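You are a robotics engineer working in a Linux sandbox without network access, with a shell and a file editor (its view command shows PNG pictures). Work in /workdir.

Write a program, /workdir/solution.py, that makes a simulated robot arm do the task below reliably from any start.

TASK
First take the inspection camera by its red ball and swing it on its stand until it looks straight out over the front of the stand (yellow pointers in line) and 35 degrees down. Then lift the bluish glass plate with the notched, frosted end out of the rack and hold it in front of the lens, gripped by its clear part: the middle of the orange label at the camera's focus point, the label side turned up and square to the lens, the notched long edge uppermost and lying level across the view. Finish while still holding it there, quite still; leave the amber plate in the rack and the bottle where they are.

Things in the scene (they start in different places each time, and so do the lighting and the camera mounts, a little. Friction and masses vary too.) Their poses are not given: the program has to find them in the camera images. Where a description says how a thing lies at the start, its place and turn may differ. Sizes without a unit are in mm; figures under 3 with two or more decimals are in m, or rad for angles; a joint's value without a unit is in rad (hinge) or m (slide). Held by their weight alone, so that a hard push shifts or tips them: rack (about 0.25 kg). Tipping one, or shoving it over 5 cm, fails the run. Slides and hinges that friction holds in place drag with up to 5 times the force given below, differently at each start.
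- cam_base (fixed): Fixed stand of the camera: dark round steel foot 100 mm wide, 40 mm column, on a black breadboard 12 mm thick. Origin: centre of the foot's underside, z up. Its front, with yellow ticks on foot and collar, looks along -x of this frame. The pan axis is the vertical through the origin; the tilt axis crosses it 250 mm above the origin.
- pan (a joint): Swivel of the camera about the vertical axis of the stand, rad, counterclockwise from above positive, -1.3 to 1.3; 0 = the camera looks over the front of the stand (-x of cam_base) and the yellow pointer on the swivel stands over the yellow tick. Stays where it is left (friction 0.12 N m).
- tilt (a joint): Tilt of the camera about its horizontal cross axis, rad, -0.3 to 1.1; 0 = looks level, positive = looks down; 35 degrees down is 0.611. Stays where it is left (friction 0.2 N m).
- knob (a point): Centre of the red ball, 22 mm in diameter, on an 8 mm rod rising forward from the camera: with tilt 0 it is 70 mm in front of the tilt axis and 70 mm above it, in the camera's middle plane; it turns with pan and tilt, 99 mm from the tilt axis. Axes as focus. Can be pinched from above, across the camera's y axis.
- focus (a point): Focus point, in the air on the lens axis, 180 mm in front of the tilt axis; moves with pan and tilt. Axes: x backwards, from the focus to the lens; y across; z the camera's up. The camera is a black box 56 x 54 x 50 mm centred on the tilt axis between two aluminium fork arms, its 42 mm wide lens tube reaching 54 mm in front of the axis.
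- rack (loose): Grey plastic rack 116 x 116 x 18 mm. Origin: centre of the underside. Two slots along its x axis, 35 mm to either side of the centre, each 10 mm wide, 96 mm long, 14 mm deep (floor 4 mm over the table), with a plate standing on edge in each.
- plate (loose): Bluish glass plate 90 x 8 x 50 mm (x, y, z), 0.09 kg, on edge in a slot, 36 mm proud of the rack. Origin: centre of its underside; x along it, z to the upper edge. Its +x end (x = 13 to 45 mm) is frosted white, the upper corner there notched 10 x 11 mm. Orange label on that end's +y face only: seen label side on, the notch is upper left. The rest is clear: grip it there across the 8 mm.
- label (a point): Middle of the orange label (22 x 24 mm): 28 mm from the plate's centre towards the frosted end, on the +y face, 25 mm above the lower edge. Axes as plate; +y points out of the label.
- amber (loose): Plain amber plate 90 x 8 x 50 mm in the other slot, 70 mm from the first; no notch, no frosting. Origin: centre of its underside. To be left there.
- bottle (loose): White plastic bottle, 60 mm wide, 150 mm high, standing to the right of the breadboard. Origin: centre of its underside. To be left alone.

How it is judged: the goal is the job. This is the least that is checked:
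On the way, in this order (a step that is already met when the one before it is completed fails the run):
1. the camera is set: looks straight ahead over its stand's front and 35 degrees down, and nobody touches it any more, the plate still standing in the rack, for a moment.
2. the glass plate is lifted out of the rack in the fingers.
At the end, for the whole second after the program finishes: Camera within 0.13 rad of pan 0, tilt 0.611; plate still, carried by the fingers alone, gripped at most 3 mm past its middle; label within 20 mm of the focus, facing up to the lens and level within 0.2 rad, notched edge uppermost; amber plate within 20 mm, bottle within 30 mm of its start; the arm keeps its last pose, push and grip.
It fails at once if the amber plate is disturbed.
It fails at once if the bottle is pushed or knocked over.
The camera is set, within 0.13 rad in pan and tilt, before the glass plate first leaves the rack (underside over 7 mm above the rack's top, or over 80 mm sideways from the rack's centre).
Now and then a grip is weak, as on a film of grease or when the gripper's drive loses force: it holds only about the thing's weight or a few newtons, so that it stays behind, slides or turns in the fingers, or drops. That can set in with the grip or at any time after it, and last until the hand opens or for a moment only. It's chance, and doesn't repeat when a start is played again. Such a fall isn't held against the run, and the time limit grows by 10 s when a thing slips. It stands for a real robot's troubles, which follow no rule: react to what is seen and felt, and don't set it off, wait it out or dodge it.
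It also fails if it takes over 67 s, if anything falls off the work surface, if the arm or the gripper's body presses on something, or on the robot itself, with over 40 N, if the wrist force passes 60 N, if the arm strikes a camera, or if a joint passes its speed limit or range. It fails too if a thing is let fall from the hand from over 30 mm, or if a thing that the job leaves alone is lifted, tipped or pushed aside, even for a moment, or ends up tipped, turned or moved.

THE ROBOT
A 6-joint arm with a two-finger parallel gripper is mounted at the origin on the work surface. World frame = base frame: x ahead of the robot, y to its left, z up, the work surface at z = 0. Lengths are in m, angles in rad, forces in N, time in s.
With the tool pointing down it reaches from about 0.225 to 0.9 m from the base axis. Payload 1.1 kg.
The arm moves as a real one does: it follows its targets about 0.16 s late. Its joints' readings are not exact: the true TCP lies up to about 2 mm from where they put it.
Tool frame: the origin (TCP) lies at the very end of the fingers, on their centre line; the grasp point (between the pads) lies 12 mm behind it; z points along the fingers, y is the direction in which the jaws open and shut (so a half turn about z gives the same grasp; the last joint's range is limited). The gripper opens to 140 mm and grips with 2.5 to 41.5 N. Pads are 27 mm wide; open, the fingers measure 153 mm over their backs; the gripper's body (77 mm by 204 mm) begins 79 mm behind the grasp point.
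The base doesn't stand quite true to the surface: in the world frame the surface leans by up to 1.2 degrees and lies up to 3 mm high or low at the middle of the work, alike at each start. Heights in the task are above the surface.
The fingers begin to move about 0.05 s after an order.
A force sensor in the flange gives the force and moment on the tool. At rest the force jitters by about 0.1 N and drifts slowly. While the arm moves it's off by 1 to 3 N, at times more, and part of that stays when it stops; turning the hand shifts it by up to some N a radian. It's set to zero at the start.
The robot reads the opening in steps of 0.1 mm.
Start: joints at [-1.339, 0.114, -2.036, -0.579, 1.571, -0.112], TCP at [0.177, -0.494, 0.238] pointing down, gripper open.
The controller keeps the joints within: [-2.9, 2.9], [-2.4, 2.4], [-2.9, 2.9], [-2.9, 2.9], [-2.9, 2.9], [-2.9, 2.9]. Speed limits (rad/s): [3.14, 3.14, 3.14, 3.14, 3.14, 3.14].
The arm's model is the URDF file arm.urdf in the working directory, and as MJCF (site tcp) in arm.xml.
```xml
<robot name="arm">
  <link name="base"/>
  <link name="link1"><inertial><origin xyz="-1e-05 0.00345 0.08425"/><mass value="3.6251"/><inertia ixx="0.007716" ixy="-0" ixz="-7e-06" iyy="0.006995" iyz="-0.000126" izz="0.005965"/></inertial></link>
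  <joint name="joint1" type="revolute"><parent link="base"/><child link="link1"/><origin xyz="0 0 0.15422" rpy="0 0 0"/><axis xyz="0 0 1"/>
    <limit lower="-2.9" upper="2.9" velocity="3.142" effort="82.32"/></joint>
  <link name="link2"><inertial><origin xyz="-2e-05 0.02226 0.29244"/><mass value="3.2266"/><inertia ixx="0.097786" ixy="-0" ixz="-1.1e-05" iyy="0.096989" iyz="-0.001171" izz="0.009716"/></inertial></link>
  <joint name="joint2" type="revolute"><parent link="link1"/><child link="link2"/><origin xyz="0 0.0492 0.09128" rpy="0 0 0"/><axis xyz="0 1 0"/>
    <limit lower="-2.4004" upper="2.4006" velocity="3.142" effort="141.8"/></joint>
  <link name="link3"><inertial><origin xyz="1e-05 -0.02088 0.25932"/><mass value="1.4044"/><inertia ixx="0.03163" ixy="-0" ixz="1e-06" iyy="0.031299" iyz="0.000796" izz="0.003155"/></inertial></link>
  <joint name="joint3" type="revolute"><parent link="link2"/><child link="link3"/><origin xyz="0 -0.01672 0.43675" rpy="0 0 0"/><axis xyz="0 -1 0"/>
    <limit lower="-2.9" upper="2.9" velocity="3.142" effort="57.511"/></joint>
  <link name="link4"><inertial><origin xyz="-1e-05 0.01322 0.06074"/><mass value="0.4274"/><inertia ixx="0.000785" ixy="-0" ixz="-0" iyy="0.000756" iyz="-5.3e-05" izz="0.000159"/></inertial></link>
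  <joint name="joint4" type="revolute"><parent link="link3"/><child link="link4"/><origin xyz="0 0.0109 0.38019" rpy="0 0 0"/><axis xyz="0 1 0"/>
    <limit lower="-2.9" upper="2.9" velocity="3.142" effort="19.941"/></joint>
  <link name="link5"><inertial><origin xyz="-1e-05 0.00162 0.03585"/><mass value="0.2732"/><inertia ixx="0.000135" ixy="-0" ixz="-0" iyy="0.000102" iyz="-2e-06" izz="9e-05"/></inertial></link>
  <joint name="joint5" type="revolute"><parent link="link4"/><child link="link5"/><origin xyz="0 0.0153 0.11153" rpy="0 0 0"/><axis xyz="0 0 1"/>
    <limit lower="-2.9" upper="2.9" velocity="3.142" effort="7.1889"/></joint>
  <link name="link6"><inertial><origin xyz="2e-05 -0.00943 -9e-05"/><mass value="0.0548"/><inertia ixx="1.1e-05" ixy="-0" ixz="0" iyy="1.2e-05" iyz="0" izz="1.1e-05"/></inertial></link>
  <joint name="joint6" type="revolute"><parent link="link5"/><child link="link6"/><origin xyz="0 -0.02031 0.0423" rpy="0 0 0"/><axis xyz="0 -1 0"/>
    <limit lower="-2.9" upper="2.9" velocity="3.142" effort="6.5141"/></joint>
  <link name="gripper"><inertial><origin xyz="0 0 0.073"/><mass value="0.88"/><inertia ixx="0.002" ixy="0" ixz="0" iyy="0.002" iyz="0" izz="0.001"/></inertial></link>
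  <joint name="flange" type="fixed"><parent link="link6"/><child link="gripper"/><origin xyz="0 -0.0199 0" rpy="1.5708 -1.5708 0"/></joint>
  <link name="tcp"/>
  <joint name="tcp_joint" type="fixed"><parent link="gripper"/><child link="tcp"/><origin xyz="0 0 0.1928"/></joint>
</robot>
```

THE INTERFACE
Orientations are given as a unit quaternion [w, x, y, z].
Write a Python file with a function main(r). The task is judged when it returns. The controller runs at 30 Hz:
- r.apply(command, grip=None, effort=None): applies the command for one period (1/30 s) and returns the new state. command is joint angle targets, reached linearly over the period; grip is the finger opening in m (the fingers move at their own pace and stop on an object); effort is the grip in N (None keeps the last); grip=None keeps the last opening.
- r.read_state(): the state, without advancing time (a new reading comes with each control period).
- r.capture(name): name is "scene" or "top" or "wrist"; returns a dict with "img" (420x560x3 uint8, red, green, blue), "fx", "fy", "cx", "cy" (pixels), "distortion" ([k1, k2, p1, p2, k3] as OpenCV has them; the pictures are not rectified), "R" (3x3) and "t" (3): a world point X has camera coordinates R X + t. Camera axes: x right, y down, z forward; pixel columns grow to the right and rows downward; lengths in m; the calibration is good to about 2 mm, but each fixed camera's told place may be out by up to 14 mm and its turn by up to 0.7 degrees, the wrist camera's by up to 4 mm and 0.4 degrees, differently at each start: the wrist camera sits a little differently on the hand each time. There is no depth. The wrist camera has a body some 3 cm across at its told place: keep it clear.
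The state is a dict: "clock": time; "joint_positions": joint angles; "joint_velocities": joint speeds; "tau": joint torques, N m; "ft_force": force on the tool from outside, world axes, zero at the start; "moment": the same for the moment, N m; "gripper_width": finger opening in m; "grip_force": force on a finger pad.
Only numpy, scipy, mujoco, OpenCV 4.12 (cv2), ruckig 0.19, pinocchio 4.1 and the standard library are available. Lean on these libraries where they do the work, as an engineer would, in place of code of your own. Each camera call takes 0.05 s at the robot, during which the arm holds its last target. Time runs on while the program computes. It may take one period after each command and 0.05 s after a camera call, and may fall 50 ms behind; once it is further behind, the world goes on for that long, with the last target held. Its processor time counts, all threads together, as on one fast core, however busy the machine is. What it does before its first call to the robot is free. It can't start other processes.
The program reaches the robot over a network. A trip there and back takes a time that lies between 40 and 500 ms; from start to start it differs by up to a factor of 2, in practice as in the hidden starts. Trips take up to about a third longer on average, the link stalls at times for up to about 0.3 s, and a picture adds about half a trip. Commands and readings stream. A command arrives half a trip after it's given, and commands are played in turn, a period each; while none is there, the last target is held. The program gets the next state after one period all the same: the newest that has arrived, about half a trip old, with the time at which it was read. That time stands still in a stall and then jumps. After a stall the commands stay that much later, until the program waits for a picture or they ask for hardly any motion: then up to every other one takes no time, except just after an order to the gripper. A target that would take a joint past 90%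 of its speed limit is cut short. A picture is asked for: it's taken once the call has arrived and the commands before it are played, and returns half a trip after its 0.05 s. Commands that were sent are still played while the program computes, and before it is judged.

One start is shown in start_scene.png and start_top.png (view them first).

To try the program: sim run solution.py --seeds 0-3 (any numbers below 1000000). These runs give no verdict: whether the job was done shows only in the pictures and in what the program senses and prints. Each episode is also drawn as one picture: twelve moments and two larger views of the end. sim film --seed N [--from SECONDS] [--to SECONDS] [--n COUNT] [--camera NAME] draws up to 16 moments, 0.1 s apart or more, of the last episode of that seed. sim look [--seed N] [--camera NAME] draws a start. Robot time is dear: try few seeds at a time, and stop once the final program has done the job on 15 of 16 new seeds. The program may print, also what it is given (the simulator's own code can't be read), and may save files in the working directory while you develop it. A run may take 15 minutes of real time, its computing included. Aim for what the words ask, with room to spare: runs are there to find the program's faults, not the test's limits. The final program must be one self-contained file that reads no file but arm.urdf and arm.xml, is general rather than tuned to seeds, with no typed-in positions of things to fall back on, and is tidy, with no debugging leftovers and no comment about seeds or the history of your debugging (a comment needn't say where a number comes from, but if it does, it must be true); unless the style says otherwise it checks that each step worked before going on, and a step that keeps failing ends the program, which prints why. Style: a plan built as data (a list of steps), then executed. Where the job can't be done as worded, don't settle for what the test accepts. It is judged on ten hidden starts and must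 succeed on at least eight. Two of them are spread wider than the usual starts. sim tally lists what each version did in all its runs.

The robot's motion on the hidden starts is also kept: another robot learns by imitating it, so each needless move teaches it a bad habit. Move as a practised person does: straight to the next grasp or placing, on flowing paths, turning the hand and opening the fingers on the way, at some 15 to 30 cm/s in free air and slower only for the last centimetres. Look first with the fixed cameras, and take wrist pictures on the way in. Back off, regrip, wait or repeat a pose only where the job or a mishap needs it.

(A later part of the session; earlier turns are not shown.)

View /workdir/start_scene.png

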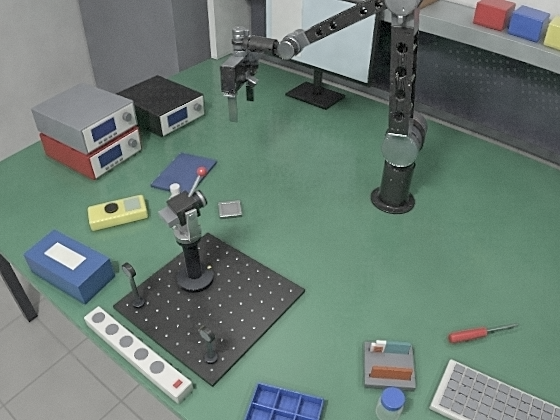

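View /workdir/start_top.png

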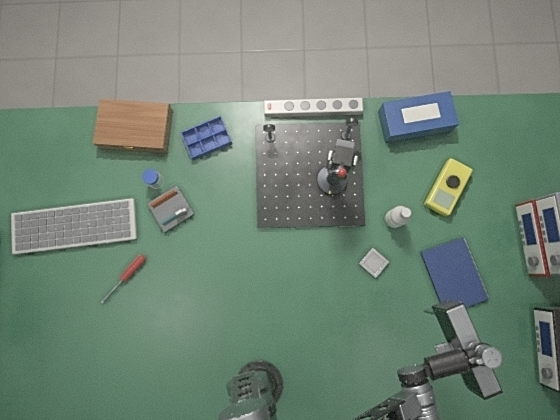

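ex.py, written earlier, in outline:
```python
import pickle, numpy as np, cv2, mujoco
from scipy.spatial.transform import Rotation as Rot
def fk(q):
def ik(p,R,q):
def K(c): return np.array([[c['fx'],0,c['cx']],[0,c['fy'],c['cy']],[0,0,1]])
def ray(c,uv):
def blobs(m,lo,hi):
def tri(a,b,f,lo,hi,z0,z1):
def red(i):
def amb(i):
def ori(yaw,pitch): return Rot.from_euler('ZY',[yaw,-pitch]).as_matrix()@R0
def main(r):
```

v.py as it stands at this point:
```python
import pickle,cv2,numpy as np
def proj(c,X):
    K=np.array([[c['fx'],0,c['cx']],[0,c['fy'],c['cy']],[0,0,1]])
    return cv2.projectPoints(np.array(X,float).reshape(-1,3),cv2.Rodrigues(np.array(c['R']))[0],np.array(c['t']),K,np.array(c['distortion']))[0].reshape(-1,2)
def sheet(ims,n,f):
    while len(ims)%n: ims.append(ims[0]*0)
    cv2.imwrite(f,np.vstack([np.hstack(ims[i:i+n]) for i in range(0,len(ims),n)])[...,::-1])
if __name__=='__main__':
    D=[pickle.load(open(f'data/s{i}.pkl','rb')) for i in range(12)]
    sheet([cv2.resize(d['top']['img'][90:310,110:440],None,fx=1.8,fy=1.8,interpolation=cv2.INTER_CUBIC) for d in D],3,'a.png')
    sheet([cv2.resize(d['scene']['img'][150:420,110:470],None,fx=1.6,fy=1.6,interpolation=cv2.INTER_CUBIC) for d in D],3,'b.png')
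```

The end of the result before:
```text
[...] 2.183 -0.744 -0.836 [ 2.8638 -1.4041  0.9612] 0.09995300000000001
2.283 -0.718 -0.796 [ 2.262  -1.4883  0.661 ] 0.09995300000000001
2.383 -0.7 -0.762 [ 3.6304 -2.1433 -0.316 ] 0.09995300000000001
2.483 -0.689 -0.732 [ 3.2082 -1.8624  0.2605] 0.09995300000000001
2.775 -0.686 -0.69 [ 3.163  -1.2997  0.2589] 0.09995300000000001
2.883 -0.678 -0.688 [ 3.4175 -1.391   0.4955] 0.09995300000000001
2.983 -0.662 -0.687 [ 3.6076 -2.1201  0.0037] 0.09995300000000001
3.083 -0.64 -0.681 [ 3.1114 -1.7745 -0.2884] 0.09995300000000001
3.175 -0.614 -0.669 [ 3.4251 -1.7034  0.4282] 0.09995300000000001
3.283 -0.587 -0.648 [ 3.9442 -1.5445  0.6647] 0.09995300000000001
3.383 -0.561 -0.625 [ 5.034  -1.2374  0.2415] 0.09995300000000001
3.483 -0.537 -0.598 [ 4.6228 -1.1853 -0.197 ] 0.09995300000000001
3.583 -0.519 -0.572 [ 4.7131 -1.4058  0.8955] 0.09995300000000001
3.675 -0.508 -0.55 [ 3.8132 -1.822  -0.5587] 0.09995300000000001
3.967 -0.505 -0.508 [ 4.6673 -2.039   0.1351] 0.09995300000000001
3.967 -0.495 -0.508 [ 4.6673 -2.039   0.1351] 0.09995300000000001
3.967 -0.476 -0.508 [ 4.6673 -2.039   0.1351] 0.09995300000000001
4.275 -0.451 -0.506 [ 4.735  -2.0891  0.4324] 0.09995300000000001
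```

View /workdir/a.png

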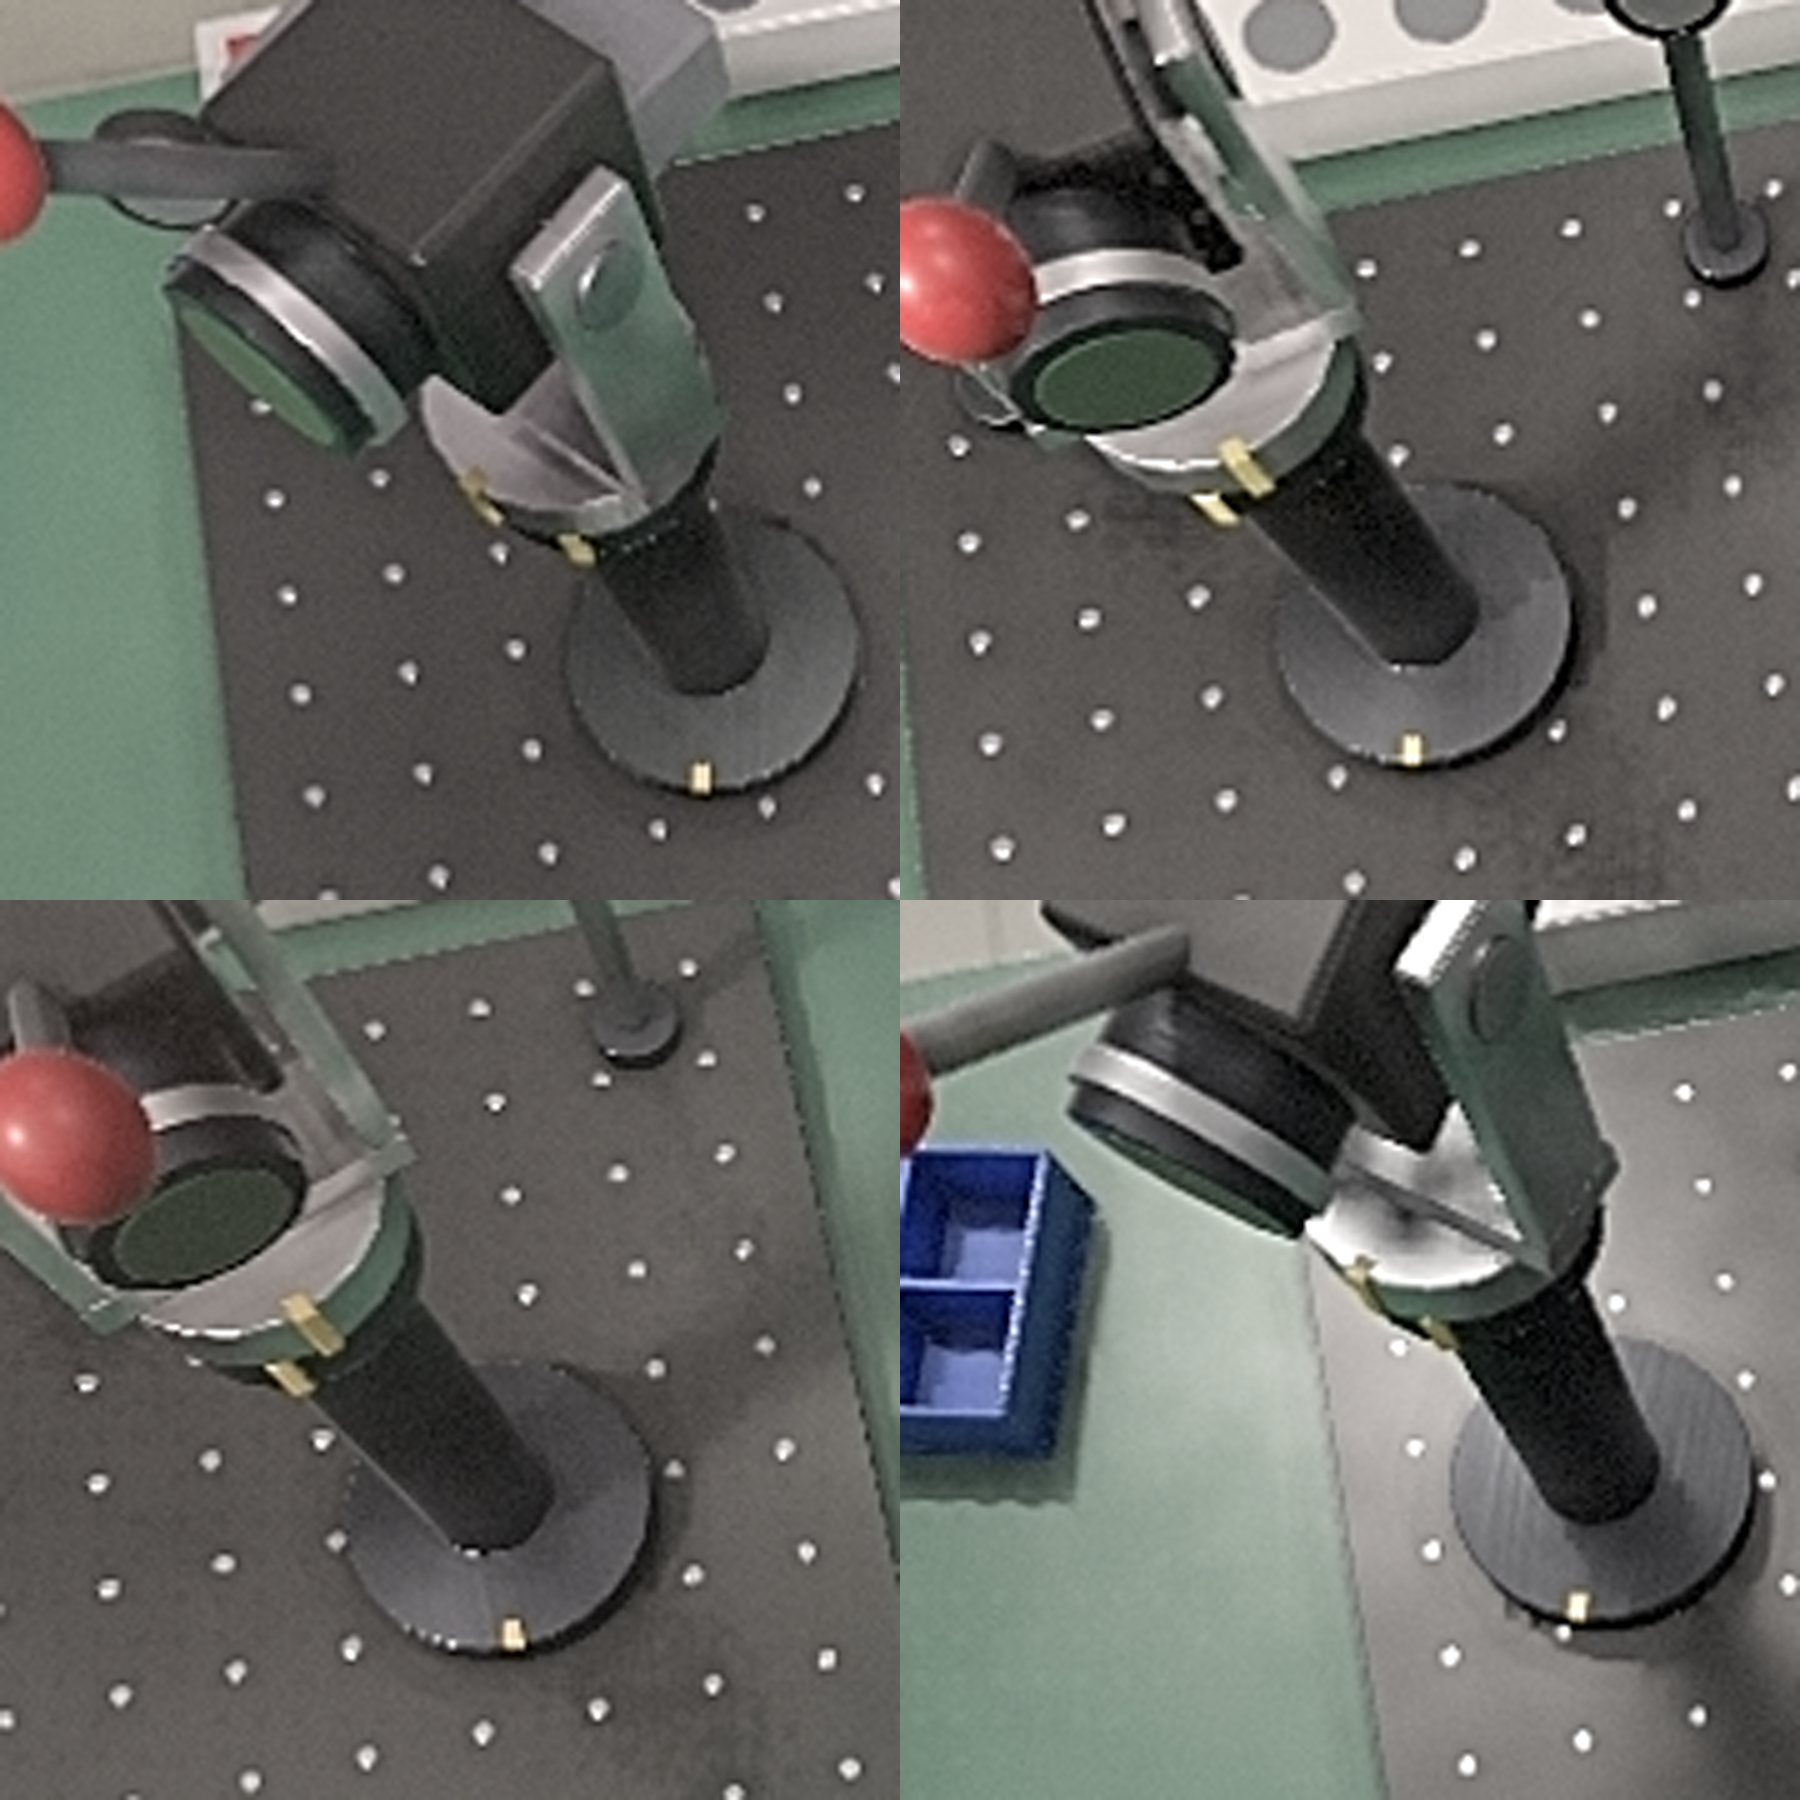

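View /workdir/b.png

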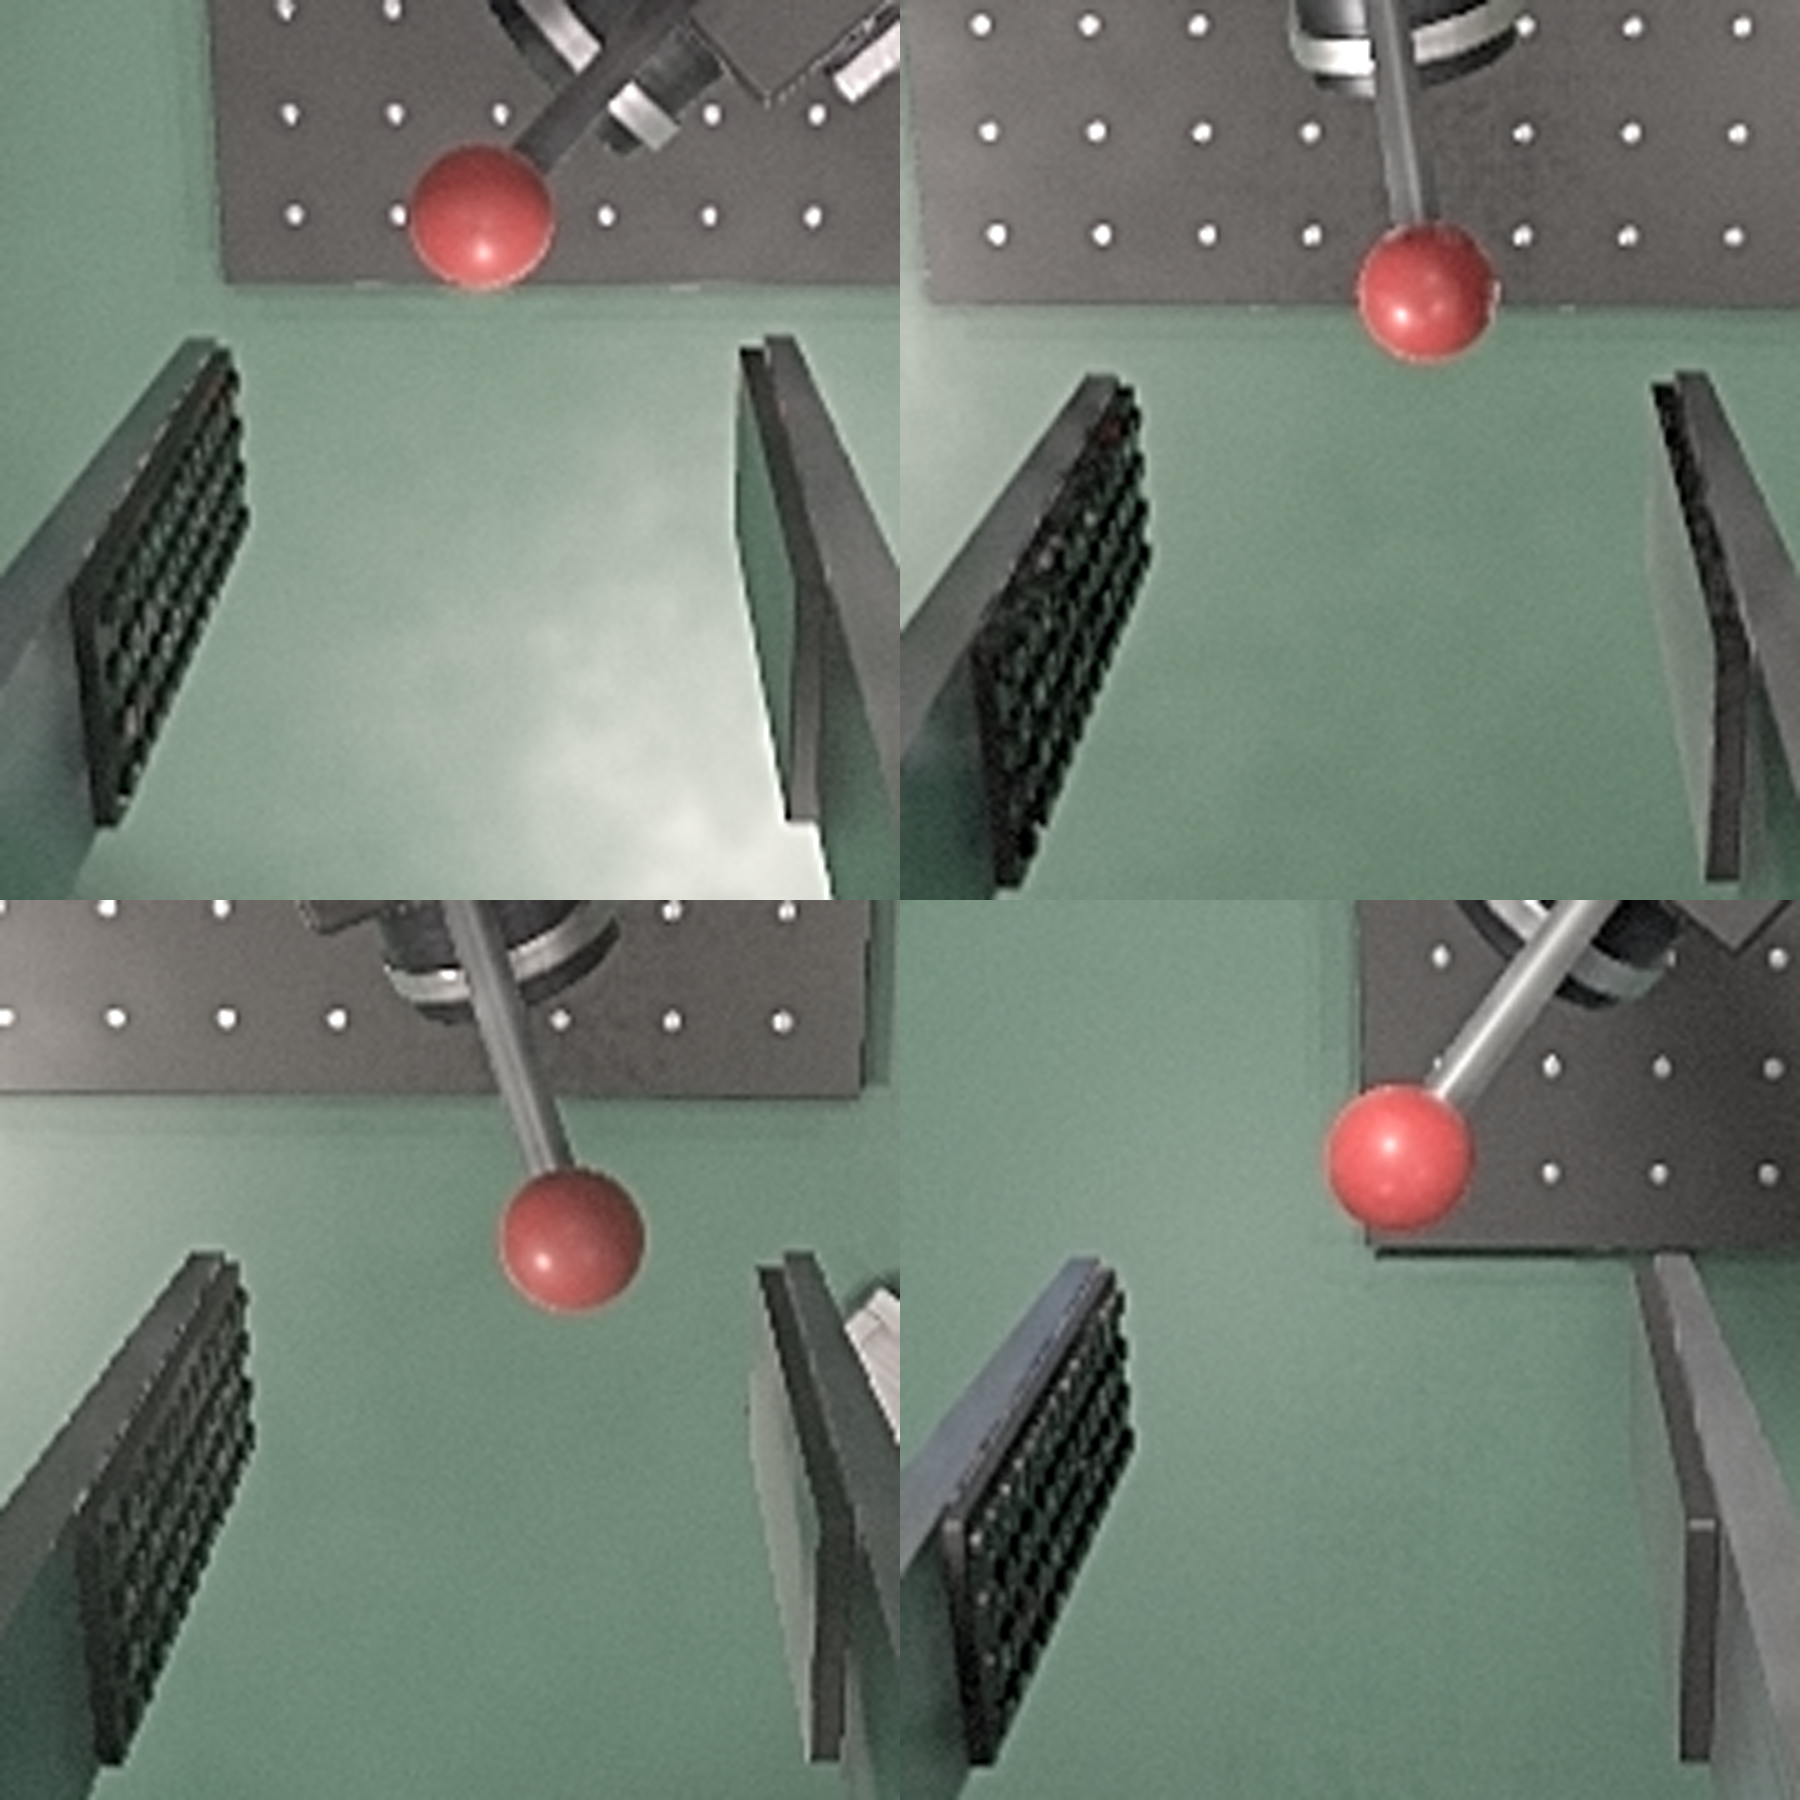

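```bash
cd /workdir; cat > t2.py <<'E'
from v import *;import glob
from ex import *
from scipy.optimize import least_squares
np.set_printoptions(precision=4,suppress=True,linewidth=150)
E=[pickle.load(open(f,'rb')) for f in sorted(glob.glob('data/e_*'))]
S=[pickle.load(open(f'data/s{i}.pkl','rb')) for i in range(12)]
def holes(c):
    g=cv2.cvtColor(c['img'],cv2.COLOR_RGB2GRAY);m=cv2.medianBlur(g,9);t=g.astype(float)-m
    o=[]
    for u,n in blobs((t>40),4,30):
        i,j=np.round(u).astype(int)
        if not(6<i<553 and 6<j<413):continue
        w=t[j-6:j+7,i-6:i+7].copy();w2=w.copy();w2[3:-3,3:-3]=0
        if abs(w2).max()>30:continue
        w=np.clip(w[3:-3,3:-3]-15,0,None);u=[i+w.sum(0)@np.arange(-3,4)/w.sum(),j+w.sum(1)@np.arange(-3,4)/w.sum()]
        p,d=ray(c,u);X=p+d*(.012-p[2])/d[2]
        if .45<X[0]<.88 and -.35<X[1]<.05:o.append((X,p,d,u))
    return o
for d in E:
    H=[holes(c) for c in d['w'][:4]];P=[]
    for X,p,dd,u in H[0]:
        rs=[(p,dd)]
        for k,h in enumerate(H[1:]):
            b=min(h,key=lambda a:np.linalg.norm(a[0]-X))
            if np.linalg.norm(b[0]-X)<.014: rs.append(b[1:3]); last=k
        if len(rs)>=3 and last==2:
            A=sum(np.eye(3)-np.outer(e,e) for p,e in rs);P.append(np.linalg.solve(A,sum(p-e*(e@p) for p,e in rs)))
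    P=np.array(P);A=np.c_[np.ones(len(P)),P[:,0]-.62,P[:,1]+.15];k=np.linalg.lstsq(A,P[:,2],rcond=None)[0];print('tri',len(P),k,(A@k-P[:,2]).std())
    for c,h in zip(d['w'],H):
        X=np.array([a[0] for a in h]);U=np.array([a[3] for a in h]);x0=X[np.argmin(np.linalg.norm(X-X.mean(0),axis=1))]
        G=np.round((X-x0)/.04)*.04
        f=lambda p:(proj(c,Rot.from_rotvec(p[3:]).apply(G)+x0+p[:3])-U).ravel()
        s=least_squares(f,np.zeros(6),loss='cauchy',f_scale=.3,x_scale=.01);n=Rot.from_rotvec(s.x[3:]).apply([0,0,1]);o=x0+s.x[:3]
        print('  pnp',len(X),'z',round(o[2]-n[:2]@([.62,-.15]-o[:2]),4),'slope',-n[:2],np.median(abs(s.fun)).round(2))
up=lambda i,k:cv2.resize(i,None,fx=k,fy=k,interpolation=cv2.INTER_CUBIC)
sheet([s['wrist']['img'][200:] for s in S],3,'a.png')
def feat(i):
    f=cv2.GaussianBlur(i.astype(np.float32),(0,0),.6);r,g,b=cv2.split(f);s=r+g+b+30
    F=[(r-g)/s*4,(b-r)/s*8,np.minimum(b-r-1*(g-b),g-r-1*(b-g))/s*8,(np.minimum(r,g)-b)/s*8]
    return [i]+[np.repeat(np.clip(x*255,0,255).astype(np.uint8)[...,None],3,2) for x in F]
ims=[]
for k in(1,4,6,11): ims+=[up(x,3) for x in feat(S[k]['top']['img'][170:290,130:250])][:4]+[up(x,3) for x in feat(S[k]['scene']['img'][270:390,320:440])][:3:2]
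ims+=[up(x,2) for k in (1,2) for x in np.array(feat(E[k]['w'][5]['img'][(150,80)[k-1]:,150:330][:180]))[[0,1,3]]]
sheet(ims,6,'b.png')
E
python t2.py
```

View /workdir/a.png

View /workdir/b.png

```text
tri 36 [ 0.0095 -0.0096 -0.0058] 0.00016560236140291366
  pnp 58 z -0.0193 slope [-0.0095 -0.0004] 0.05
  pnp 51 z -0.0207 slope [-0.0108 -0.0008] 0.03
  pnp 57 z -0.0214 slope [-0.0114 -0.0004] 0.06
  pnp 47 z -0.0198 slope [-0.0113 -0.0051] 0.06
tri 46 [ 0.0137 -0.0097 -0.    ] 0.00022751068931778972
  pnp 58 z -0.0145 slope [-0.01    0.0002] 0.07
  pnp 53 z -0.0163 slope [-0.012   0.0006] 0.05
  pnp 57 z -0.0162 slope [-0.0129  0.0004] 0.04
  pnp 57 z -0.0166 slope [-0.0133 -0.0016] 0.06
tri 35 [ 0.0129 -0.0042 -0.005 ] 0.00020982221726402337
  pnp 55 z -0.0124 slope [-0.0054 -0.0042] 0.08
  pnp 53 z -0.014 slope [-0.0061 -0.0032] 0.09
  pnp 46 z -0.0153 slope [-0.0106 -0.005 ] 0.05
  pnp 41 z -0.0152 slope [-0.0057 -0.0061] 0.07
tri 30 [ 0.0144 -0.0133 -0.01  ] 0.00025281736463276643
  pnp 62 z -0.0153 slope [-0.0124 -0.0026] 0.04
  pnp 58 z -0.016 slope [-0.0129 -0.0031] 0.04
  pnp 52 z -0.016 slope [-0.0149 -0.006 ] 0.04
  pnp 37 z -0.0144 slope [-0.0141 -0.0089] 0.05
```

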